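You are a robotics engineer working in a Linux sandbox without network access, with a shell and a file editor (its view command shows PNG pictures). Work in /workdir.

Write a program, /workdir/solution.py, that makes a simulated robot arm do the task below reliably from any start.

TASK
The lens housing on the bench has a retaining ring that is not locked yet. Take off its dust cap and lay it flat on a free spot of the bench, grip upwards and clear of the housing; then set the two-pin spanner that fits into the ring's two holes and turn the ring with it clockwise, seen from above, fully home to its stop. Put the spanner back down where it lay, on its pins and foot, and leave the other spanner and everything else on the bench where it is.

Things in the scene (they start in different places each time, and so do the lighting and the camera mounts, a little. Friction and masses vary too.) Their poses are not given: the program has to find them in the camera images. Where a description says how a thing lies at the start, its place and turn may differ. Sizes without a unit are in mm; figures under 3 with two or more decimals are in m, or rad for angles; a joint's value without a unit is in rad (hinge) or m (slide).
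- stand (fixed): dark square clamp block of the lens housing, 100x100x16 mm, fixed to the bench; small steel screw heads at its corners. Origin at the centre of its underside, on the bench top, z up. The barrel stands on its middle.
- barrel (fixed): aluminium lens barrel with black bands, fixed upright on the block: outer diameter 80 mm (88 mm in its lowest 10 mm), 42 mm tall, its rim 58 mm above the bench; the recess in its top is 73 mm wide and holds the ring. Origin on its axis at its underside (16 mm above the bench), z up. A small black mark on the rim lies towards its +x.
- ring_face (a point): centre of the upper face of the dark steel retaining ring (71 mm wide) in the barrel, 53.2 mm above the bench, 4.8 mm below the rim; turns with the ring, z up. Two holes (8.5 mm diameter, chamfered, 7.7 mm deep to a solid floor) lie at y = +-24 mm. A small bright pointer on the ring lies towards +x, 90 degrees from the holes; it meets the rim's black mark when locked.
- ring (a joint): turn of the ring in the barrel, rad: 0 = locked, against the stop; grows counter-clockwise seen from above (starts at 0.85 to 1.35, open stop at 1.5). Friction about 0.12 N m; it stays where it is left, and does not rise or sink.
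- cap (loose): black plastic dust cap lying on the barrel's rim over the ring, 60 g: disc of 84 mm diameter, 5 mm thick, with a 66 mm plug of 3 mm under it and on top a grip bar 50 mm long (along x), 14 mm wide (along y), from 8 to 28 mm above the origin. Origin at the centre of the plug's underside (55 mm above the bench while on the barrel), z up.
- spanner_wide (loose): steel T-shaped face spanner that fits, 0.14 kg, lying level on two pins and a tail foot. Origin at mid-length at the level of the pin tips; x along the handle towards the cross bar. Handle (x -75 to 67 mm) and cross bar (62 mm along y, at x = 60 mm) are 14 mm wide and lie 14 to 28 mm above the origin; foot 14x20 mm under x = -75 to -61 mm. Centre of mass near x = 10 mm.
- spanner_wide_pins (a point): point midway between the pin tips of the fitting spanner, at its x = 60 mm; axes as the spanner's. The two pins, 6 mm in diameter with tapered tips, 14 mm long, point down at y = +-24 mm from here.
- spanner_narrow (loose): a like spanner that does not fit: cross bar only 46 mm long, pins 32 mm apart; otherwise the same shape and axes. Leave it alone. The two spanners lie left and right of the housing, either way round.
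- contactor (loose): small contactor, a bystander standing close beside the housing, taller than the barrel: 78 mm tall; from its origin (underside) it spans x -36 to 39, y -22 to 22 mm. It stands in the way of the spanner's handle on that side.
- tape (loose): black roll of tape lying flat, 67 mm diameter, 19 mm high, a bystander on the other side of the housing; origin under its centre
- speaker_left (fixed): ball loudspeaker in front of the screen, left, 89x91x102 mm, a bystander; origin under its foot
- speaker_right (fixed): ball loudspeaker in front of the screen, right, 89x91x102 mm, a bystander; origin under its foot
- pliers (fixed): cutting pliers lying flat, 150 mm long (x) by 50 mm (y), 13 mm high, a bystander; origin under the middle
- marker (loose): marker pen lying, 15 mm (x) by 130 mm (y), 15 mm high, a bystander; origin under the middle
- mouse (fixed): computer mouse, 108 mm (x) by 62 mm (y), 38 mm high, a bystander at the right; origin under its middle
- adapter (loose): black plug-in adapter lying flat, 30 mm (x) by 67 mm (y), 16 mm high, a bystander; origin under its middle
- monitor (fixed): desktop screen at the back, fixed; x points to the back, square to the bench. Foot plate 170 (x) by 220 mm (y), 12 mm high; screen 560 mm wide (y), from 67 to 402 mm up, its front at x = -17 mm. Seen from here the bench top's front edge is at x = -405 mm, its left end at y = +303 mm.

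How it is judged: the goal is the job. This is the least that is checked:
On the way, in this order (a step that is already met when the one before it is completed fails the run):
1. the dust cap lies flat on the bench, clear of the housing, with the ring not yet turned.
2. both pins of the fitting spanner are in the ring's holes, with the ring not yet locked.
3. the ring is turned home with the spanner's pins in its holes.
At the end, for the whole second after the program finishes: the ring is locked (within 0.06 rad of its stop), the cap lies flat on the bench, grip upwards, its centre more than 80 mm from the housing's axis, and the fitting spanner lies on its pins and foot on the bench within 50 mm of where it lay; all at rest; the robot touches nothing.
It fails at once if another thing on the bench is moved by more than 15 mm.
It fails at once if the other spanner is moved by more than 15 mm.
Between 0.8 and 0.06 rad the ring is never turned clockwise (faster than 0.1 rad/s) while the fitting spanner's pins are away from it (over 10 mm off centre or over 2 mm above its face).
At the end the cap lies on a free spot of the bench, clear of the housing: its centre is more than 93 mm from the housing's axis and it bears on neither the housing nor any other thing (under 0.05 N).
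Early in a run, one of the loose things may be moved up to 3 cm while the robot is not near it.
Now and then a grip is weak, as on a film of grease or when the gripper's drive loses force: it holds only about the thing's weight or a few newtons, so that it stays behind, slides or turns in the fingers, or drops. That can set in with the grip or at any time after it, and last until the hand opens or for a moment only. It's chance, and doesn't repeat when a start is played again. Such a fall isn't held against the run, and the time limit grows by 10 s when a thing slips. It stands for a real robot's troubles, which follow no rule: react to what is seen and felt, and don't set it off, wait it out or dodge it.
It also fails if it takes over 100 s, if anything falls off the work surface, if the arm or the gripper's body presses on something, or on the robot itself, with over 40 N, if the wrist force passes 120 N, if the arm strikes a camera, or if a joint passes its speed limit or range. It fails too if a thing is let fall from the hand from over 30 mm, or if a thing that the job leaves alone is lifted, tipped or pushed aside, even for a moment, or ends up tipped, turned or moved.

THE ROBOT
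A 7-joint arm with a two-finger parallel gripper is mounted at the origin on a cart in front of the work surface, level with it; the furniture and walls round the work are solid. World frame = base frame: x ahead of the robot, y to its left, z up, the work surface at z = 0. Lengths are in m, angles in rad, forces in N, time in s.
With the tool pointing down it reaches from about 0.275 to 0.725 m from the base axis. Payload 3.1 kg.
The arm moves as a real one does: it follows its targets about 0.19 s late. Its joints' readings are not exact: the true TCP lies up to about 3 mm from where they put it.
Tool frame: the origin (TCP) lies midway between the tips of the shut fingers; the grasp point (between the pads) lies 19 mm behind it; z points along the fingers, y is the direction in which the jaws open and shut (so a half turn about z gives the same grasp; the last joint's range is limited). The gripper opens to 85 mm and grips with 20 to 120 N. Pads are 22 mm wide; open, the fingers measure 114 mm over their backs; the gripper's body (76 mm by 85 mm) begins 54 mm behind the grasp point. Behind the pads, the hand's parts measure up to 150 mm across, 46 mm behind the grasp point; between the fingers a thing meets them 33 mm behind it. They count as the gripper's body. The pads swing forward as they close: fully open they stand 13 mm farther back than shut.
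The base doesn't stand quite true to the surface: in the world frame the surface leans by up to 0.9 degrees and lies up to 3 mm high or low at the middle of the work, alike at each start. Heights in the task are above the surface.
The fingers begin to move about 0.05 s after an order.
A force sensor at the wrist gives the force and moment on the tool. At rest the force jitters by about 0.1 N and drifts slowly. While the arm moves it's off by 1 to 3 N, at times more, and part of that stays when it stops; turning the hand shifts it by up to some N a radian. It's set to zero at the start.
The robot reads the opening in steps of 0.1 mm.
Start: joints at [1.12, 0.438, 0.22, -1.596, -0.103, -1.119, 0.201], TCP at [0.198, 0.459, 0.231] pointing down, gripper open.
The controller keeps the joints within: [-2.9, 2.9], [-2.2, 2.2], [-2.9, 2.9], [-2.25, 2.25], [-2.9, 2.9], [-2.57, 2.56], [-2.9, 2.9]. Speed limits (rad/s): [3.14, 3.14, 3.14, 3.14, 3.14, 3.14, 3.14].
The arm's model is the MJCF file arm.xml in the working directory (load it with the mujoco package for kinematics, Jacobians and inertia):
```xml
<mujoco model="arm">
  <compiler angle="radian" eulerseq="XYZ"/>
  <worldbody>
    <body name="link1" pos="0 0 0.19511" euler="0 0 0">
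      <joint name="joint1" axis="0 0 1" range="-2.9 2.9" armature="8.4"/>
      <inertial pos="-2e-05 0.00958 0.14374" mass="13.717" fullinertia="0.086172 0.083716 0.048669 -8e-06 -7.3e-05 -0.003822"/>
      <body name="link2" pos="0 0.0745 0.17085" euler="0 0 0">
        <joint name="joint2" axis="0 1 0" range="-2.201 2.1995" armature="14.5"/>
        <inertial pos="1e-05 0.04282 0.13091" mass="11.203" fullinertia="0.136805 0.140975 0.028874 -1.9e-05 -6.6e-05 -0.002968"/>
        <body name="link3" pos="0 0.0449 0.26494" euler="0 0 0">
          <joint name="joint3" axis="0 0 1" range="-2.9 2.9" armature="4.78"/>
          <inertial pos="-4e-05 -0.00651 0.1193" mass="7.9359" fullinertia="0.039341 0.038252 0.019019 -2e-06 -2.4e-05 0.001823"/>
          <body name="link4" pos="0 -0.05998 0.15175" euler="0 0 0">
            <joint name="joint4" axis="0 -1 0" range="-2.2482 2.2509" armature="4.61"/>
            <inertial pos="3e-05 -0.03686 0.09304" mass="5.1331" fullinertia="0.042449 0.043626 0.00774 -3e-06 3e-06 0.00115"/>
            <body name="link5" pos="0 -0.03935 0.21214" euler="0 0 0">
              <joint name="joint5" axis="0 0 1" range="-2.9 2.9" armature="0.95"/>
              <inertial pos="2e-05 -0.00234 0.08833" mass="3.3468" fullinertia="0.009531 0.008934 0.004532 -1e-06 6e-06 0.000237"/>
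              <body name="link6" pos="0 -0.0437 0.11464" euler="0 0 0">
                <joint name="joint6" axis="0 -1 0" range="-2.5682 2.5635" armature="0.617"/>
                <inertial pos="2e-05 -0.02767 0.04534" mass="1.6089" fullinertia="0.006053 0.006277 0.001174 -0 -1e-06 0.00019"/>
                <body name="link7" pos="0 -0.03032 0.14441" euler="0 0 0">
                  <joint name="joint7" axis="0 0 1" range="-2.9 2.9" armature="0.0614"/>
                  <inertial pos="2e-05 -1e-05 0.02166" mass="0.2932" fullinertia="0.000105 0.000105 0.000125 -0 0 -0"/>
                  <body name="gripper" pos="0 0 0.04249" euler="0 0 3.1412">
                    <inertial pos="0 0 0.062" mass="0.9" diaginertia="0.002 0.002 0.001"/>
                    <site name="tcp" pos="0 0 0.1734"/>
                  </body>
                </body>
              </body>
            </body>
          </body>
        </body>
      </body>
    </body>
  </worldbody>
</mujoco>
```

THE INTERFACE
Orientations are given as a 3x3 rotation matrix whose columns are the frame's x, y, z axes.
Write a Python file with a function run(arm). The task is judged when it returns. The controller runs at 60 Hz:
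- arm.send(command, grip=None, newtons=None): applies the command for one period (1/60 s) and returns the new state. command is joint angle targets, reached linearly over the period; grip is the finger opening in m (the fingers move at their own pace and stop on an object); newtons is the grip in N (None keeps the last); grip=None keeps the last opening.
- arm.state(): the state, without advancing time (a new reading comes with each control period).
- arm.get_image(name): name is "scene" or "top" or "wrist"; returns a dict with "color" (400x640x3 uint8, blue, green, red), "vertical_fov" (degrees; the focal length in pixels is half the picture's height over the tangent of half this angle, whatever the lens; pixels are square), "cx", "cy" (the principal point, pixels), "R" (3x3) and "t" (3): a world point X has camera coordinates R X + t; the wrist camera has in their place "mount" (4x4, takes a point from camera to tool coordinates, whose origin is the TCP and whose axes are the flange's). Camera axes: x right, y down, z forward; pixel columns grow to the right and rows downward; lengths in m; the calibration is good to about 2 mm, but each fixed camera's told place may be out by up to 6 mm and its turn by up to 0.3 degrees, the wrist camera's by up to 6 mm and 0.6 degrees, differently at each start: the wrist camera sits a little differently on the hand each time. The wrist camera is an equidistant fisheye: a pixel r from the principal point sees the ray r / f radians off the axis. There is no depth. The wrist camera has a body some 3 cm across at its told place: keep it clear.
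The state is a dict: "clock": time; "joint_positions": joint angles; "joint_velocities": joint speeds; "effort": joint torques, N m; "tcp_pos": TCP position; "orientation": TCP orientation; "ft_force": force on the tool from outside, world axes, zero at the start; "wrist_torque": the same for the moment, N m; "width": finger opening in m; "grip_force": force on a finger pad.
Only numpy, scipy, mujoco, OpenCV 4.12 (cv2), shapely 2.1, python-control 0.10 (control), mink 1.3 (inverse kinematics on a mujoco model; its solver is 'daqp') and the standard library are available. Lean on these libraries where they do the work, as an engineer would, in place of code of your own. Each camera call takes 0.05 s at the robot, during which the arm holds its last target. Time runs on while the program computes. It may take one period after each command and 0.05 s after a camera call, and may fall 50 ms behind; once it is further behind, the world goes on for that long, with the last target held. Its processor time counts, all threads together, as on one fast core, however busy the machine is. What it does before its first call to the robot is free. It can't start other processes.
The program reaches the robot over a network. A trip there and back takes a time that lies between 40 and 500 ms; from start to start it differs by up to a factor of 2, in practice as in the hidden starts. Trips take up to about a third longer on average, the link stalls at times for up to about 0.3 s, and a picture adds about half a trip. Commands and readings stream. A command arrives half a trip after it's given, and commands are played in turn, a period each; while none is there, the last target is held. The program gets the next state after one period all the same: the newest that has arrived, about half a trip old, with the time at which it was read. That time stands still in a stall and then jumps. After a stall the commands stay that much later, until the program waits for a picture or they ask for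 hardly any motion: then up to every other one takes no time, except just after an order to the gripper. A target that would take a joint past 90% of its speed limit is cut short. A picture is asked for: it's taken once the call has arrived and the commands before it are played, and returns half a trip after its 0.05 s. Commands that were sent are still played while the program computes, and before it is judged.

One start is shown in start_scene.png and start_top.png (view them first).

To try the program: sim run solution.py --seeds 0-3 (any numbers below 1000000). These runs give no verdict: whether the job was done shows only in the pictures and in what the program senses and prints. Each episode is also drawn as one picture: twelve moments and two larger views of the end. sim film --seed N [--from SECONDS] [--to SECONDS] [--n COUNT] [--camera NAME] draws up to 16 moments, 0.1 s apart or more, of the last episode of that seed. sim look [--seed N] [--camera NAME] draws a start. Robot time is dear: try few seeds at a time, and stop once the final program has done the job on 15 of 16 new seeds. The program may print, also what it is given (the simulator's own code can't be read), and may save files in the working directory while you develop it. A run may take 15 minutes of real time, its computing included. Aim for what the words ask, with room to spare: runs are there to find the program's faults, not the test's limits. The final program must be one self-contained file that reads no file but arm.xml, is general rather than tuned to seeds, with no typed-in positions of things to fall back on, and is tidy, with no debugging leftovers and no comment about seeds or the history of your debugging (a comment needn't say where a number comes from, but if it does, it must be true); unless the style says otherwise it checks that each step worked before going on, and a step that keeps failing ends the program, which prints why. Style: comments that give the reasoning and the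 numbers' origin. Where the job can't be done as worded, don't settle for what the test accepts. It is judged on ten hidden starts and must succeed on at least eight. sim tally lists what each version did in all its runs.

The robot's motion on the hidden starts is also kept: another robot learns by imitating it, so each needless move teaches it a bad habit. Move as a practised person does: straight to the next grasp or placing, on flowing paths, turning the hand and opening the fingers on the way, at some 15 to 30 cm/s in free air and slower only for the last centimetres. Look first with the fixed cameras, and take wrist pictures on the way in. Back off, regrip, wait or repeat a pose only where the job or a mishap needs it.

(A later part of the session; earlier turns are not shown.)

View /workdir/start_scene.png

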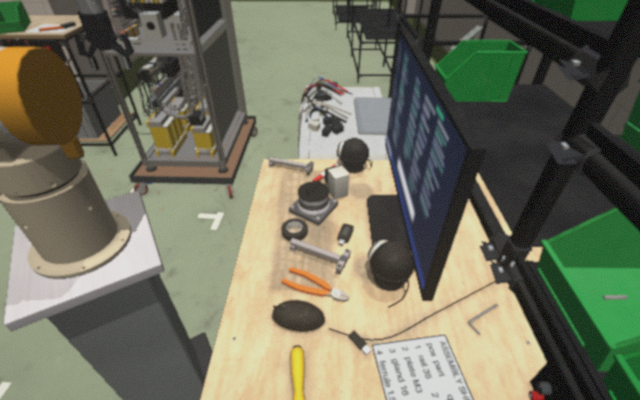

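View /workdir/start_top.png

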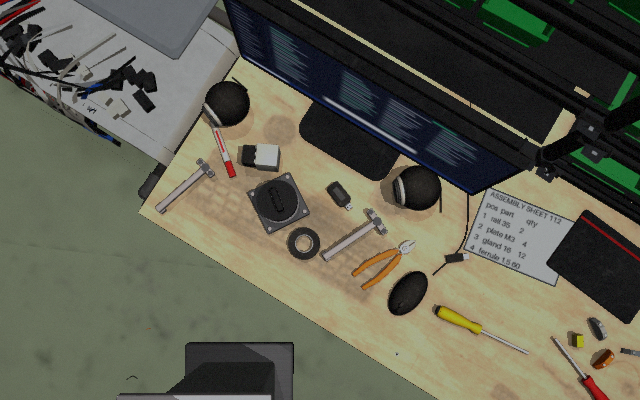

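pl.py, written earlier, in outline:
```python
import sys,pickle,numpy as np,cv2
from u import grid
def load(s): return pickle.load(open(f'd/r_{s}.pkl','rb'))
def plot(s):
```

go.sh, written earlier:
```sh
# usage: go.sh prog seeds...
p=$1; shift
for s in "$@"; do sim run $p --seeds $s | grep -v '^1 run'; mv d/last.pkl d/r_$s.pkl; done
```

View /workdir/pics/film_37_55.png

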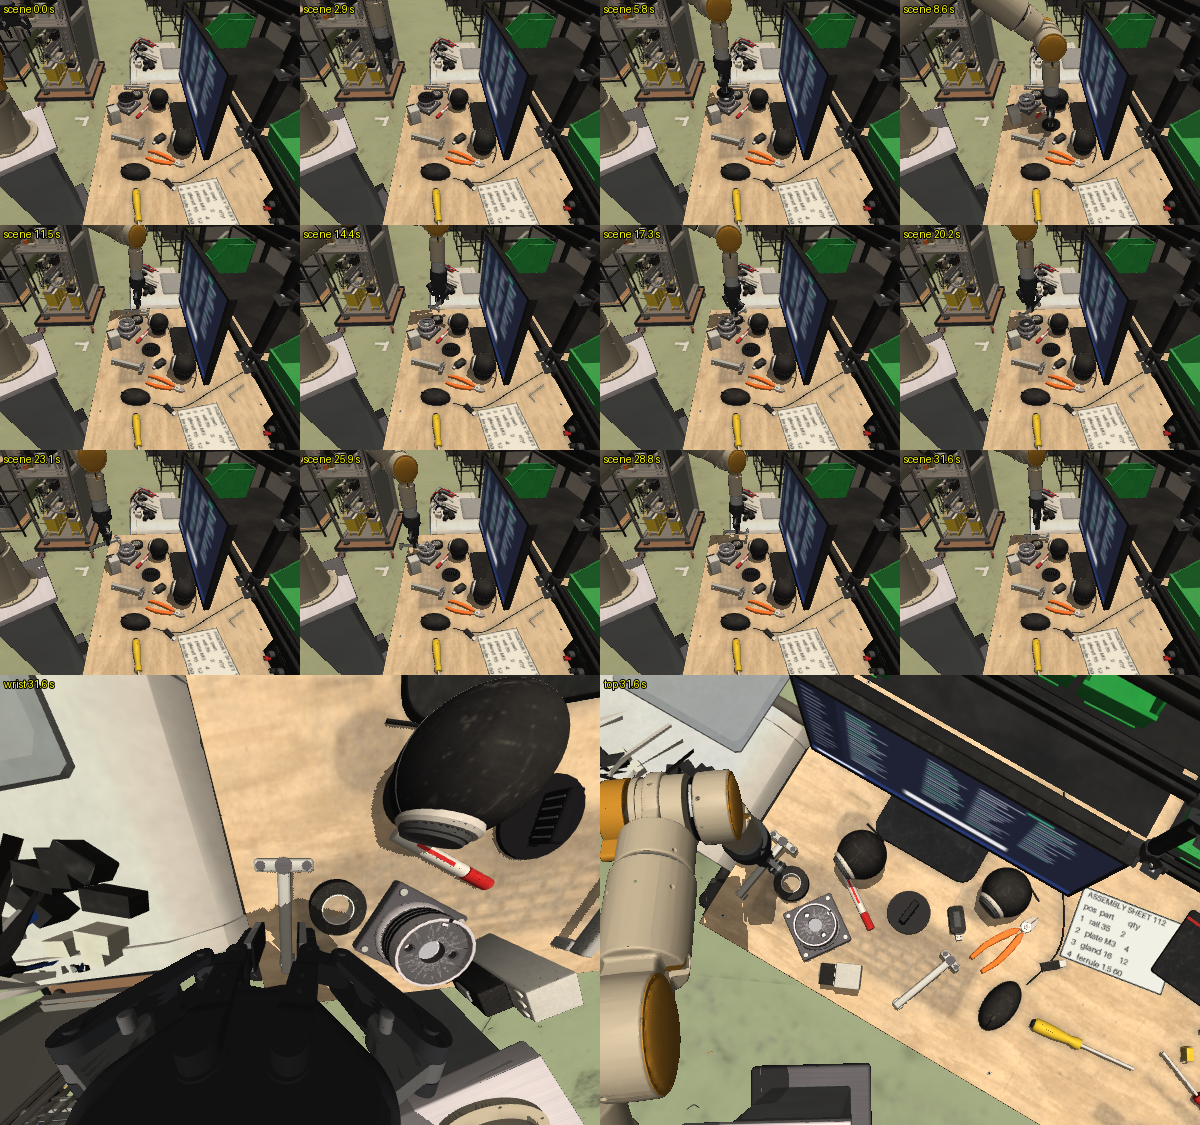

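```bash
cd /workdir && cat > hk.sh <<'E'
# usage: hk.sh method delay_steps open_steps seed
cp rec.py hk.py; cat >> hk.py <<X
_n=[0,0]
def _hook(r,grip):
    if getattr(r,'cur',None)=='$1' and r.job.robot.holding and _n[1]==0:
        _n[0]+=1
        if _n[0]>$2: _n[1]=1; print('DROP at',r.last['clock'])
    if 0<_n[1]<=$3:
        _n[1]+=1; r.job.robot.weak_readings=0
        return 0.019 if grip==0 else grip
    return grip
X
sh go.sh hk.py $4
E
sh hk.sh put_spanner_back 0 40 6; python pl.py 6
```

View /workdir/a.png

```text
seed 6: ran (32.65 s, 1.31 s of it while the program computed)
  peaks (forces smoothed over 0.04 s; joint_speed as a share of its limit): {'wrist_N': 17.1, 'joint_speed': 0.89}
  printed:
    sweep [1.52 1.11 0.  ] ring-housing [-0.5 -0.1  0.5] yaw 4.666 top [4.665 0.956] turn 0.957 cdir 0.5 room [-0.007, 0.074] held [ 54.6  -0.2 -10.8   2.8] twist 0.009
    sweep [1.52 1.11 0.  ] DROP at 21.0333
    22.3 s, spanner: the fingers have closed on nothing: the thing slipped out
    done: cap on the bench, ring at its stop, spanner back in its place
    approach_cap@0.9 move_cap@4.7 release@9.4 pick_spanner@9.8 aim_at_ring@13.0 insert_pins@16.3 turn_ring@18.2 put_spanner_back@21.0 search_spanner@22.3 pick_spanner@23.7 put_spanner_back@27.8 release@30.1 withdraw@30.5
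    support [1.0, 0.99, 0.55, 0.81, 0.85, 0.9, 1.0, 1.0, 0.93, 0.95, 0.96, 0.97, 0.31, 0.3, 0.29, 0.31, 0.32, 0.33, 0.33, 0.34, 0.34, 0.66, 0.67, 0.67, 0.67, 0.67, 0.65, 0.69, 0.69, 0.56, 0.7, 0.73, 0.76, 0.78, 0.76, 0.72, 0.47, 0.56, 0.63, 0.98]
seed 6 drawn, picture: /workdir/pics/film_38_6.png
```

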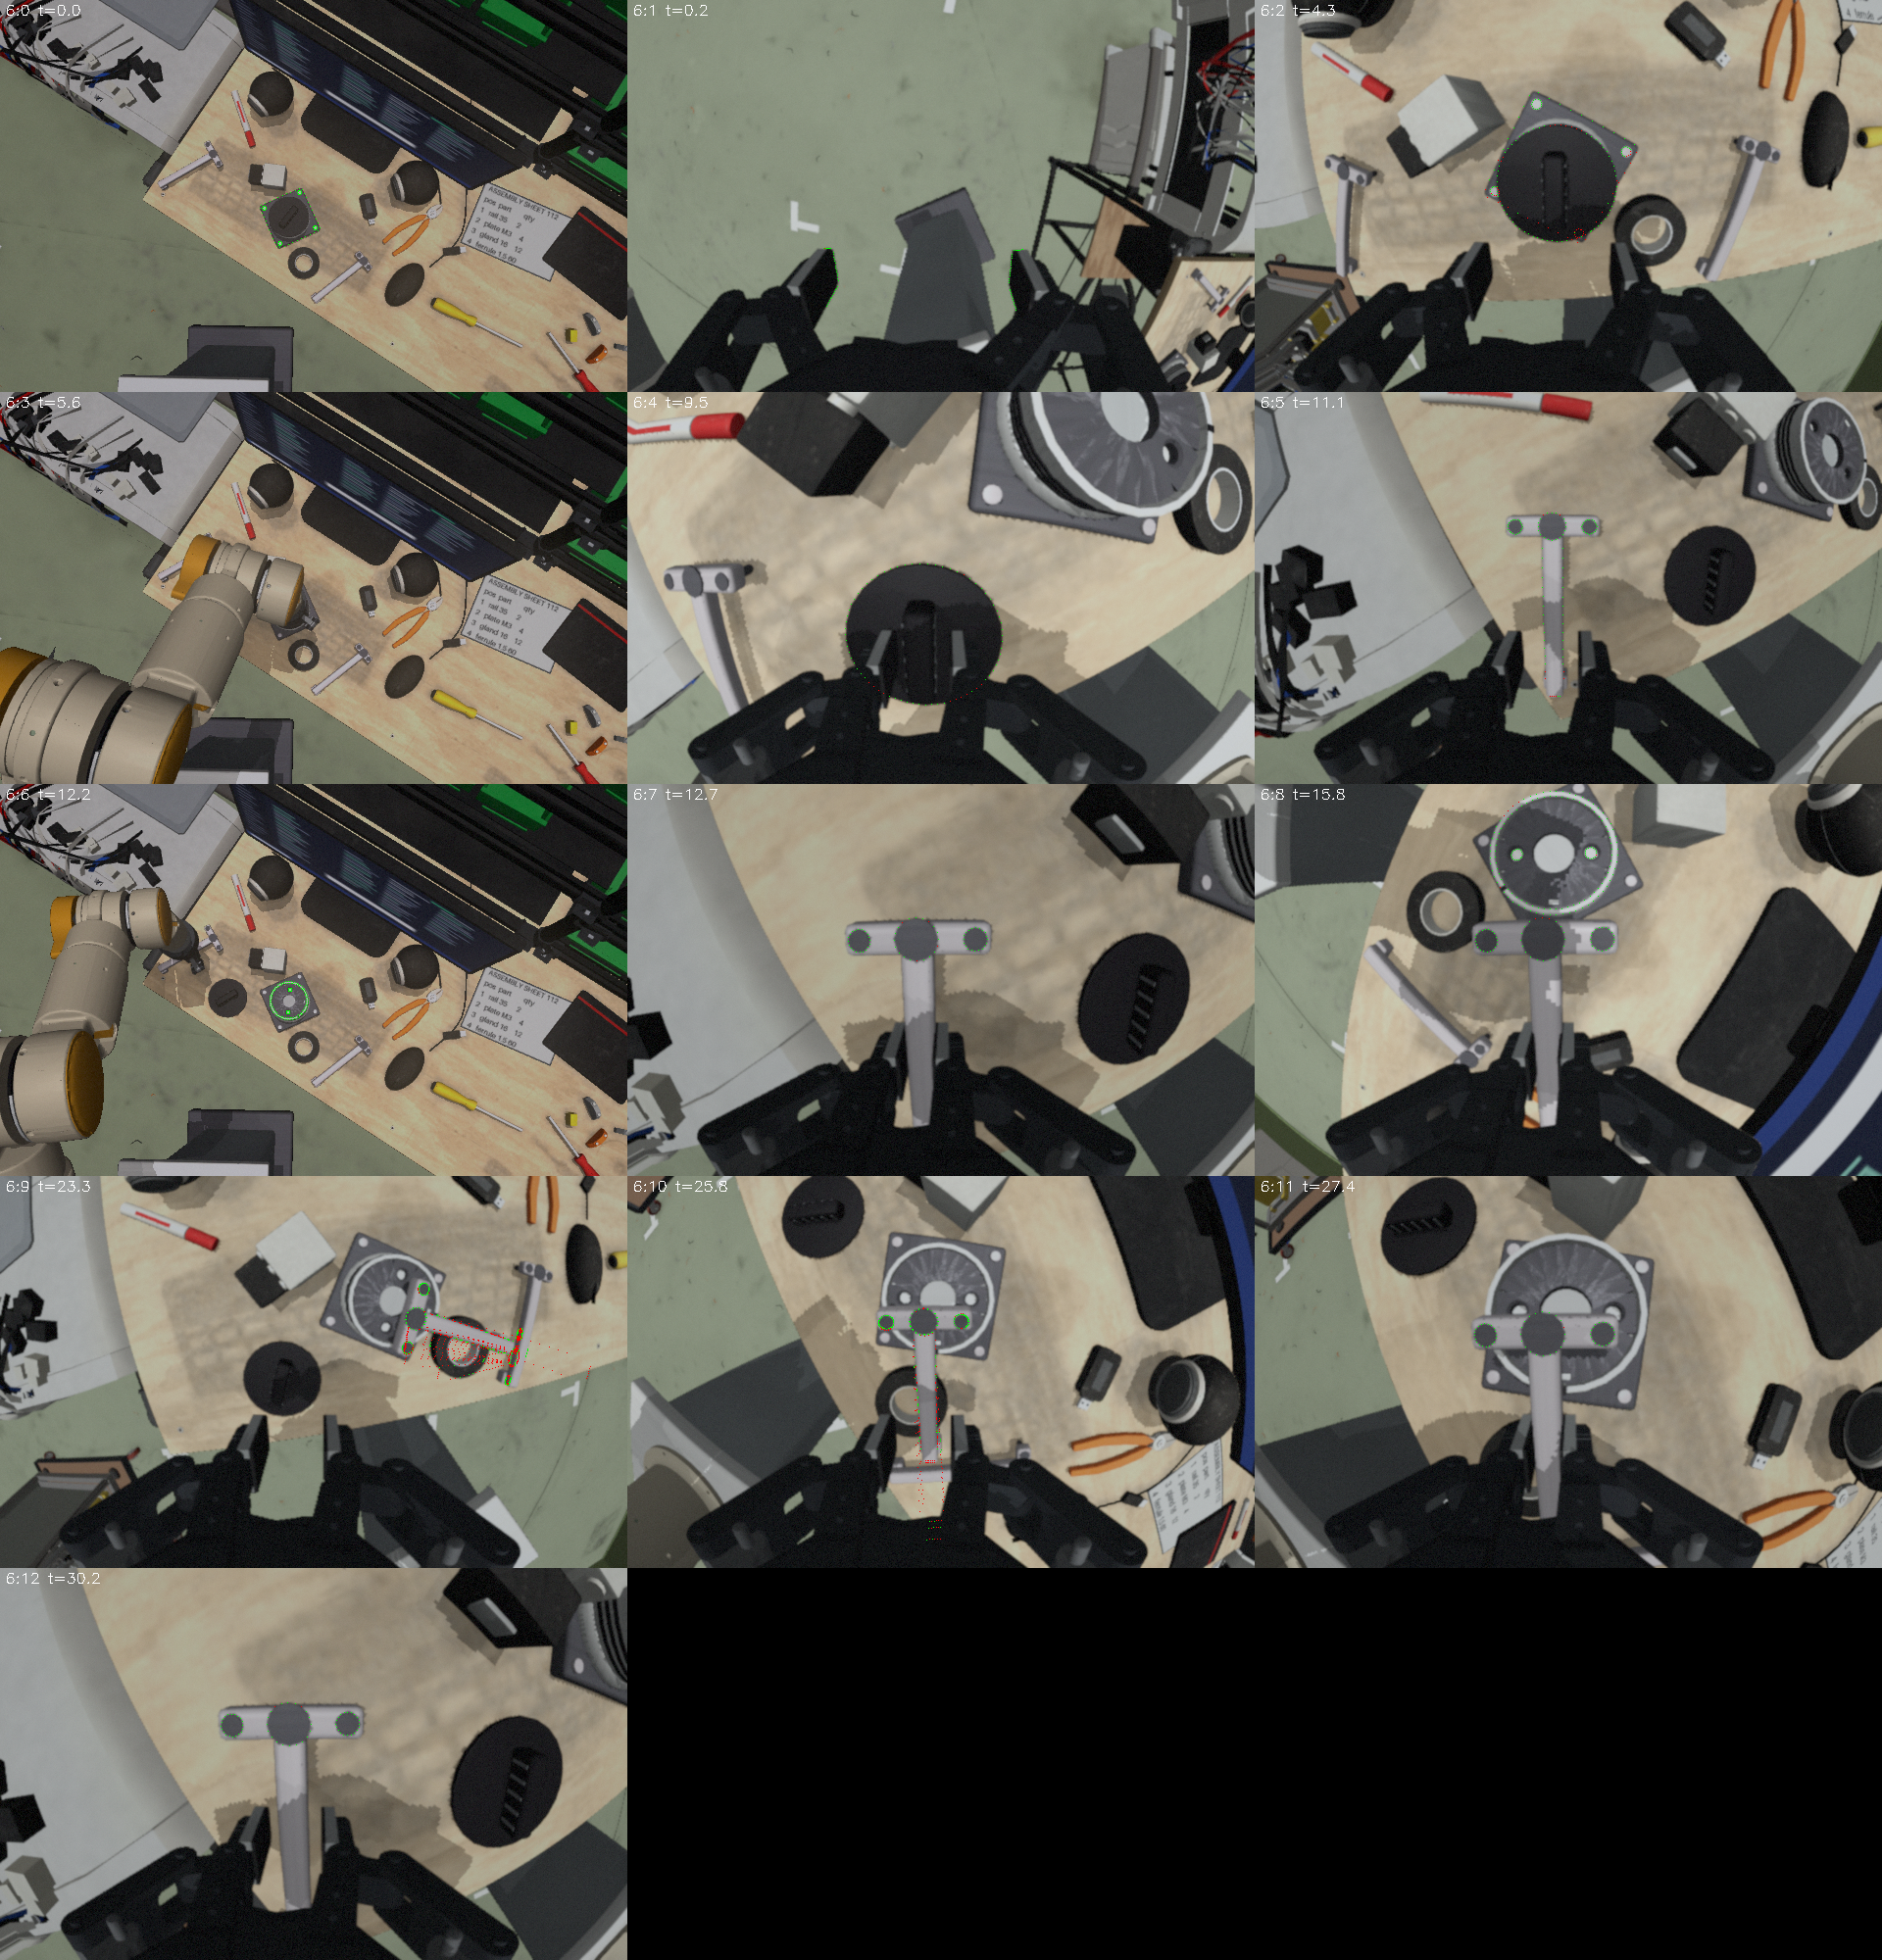

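```bash
cd /workdir && cat > js.py <<'E'
import sys,numpy as np
from pl import load
for s in sys.argv[1:]:
    r=load(s); L=r['log']; Q=np.array([l[1] for l in L]); V=np.abs(np.diff(Q,axis=0))*60; M=np.array([l[3]['joint_velocities'] for l in L])
    ev=r['ev']
    for k,(n,i,t) in enumerate(ev):
        e=ev[k+1][1] if k+1<len(ev) else len(L)
        if e>i+1: v=V[i:e]; m=np.abs(M[i:e]); print(n,'cmd %.1f j%d @%d'%(v.max(),v.max(0).argmax()+1,v.max(1).argmax()),'meas %.1f j%d'%(m.max(),m.max(0).argmax()+1),'end',L[e-1][0].round(2))
E
python js.py 6; sh hk.sh aim_at_ring 75 25 11; python pl.py 11
```

View /workdir/a.png

```text
approach_cap cmd 0.7 j1 @91 meas 0.7 j1 end [ 0.48 -0.19  0.12 -0.63  0.    0.  ]
move_cap cmd 1.6 j7 @94 meas 1.3 j7 end [ 0.5  -0.06  0.01 -1.   -0.   -0.  ]
release cmd 0.0 j6 @8 meas 0.0 j2 end [ 0.5  -0.06  0.01 -1.   -0.   -0.  ]
pick_spanner cmd 1.0 j4 @37 meas 0.8 j4 end [ 0.6   0.02  0.01 -1.01  0.    0.  ]
aim_at_ring cmd 1.9 j7 @39 meas 1.7 j7 end [ 0.49 -0.3   0.11  1.52  0.    0.  ]
insert_pins cmd 0.4 j6 @19 meas 0.3 j6 end [ 0.49 -0.25  0.06  1.52  0.    0.  ]
turn_ring cmd 1.0 j7 @156 meas 0.9 j7 end [ 0.45 -0.22  0.06  0.53  0.    0.  ]
put_spanner_back cmd 2.2 j7 @32 meas 2.0 j7 end [ 0.57 -0.03  0.11 -0.74  0.    0.  ]
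search_spanner cmd 0.7 j2 @14 meas 1.9 j7 end [ 0.5  -0.1   0.17 -0.74  0.    0.  ]
pick_spanner cmd 2.1 j7 @108 meas 1.8 j7 end [ 0.44 -0.22  0.05  0.59 -0.24  0.  ]
put_spanner_back cmd 3.4 j7 @35 meas 2.8 j7 end [ 0.6   0.02  0.01 -1.01  0.    0.  ]
release cmd 0.0 j6 @8 meas 0.0 j6 end [ 0.6   0.02  0.01 -1.01  0.    0.  ]
withdraw cmd 0.4 j6 @13 meas 0.3 j2 end [ 0.6   0.02  0.07 -1.01  0.    0.  ]
seed 11: ran (24.98 s, 2.65 s of it while the program computed)
  peaks (forces smoothed over 0.04 s; joint_speed as a share of its limit): {'wrist_N': 13.83, 'joint_speed': 0.61}
  printed:
    sweep [0.45 1.26 0.  ] DROP at 14.9667
    15.6 s, spanner: the grip has lost its force
    16.1 s, spanner: the fingers have closed on nothing: the thing slipped out
    stopped: the fitting spanner is nowhere to be seen lying pins down
    approach_cap@0.8 move_cap@4.6 release@9.0 pick_spanner@9.5 aim_at_ring@13.7 put_spanner_back@15.6 search_spanner@16.1
    support [1.0, 0.96, 0.65, 0.62, 0.68, 0.92, 0.96, 1.0, 0.93, 0.28, 0.24, 0.22, 0.27, 0.26, 0.3, 0.23, 0.3, 0.29, 0.28, 0.26, 0.27, 0.24, 0.28, 0.31, 0.29, 0.28, 0.29, 0.32, 0.21, 0.2, 0.17, 0.15, 0.18, 0.16, 0.18, 0.17, 0.34, 0.31, 0.2, 0.17]
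seed 11 drawn, picture: /workdir/pics/film_39_11.png
```

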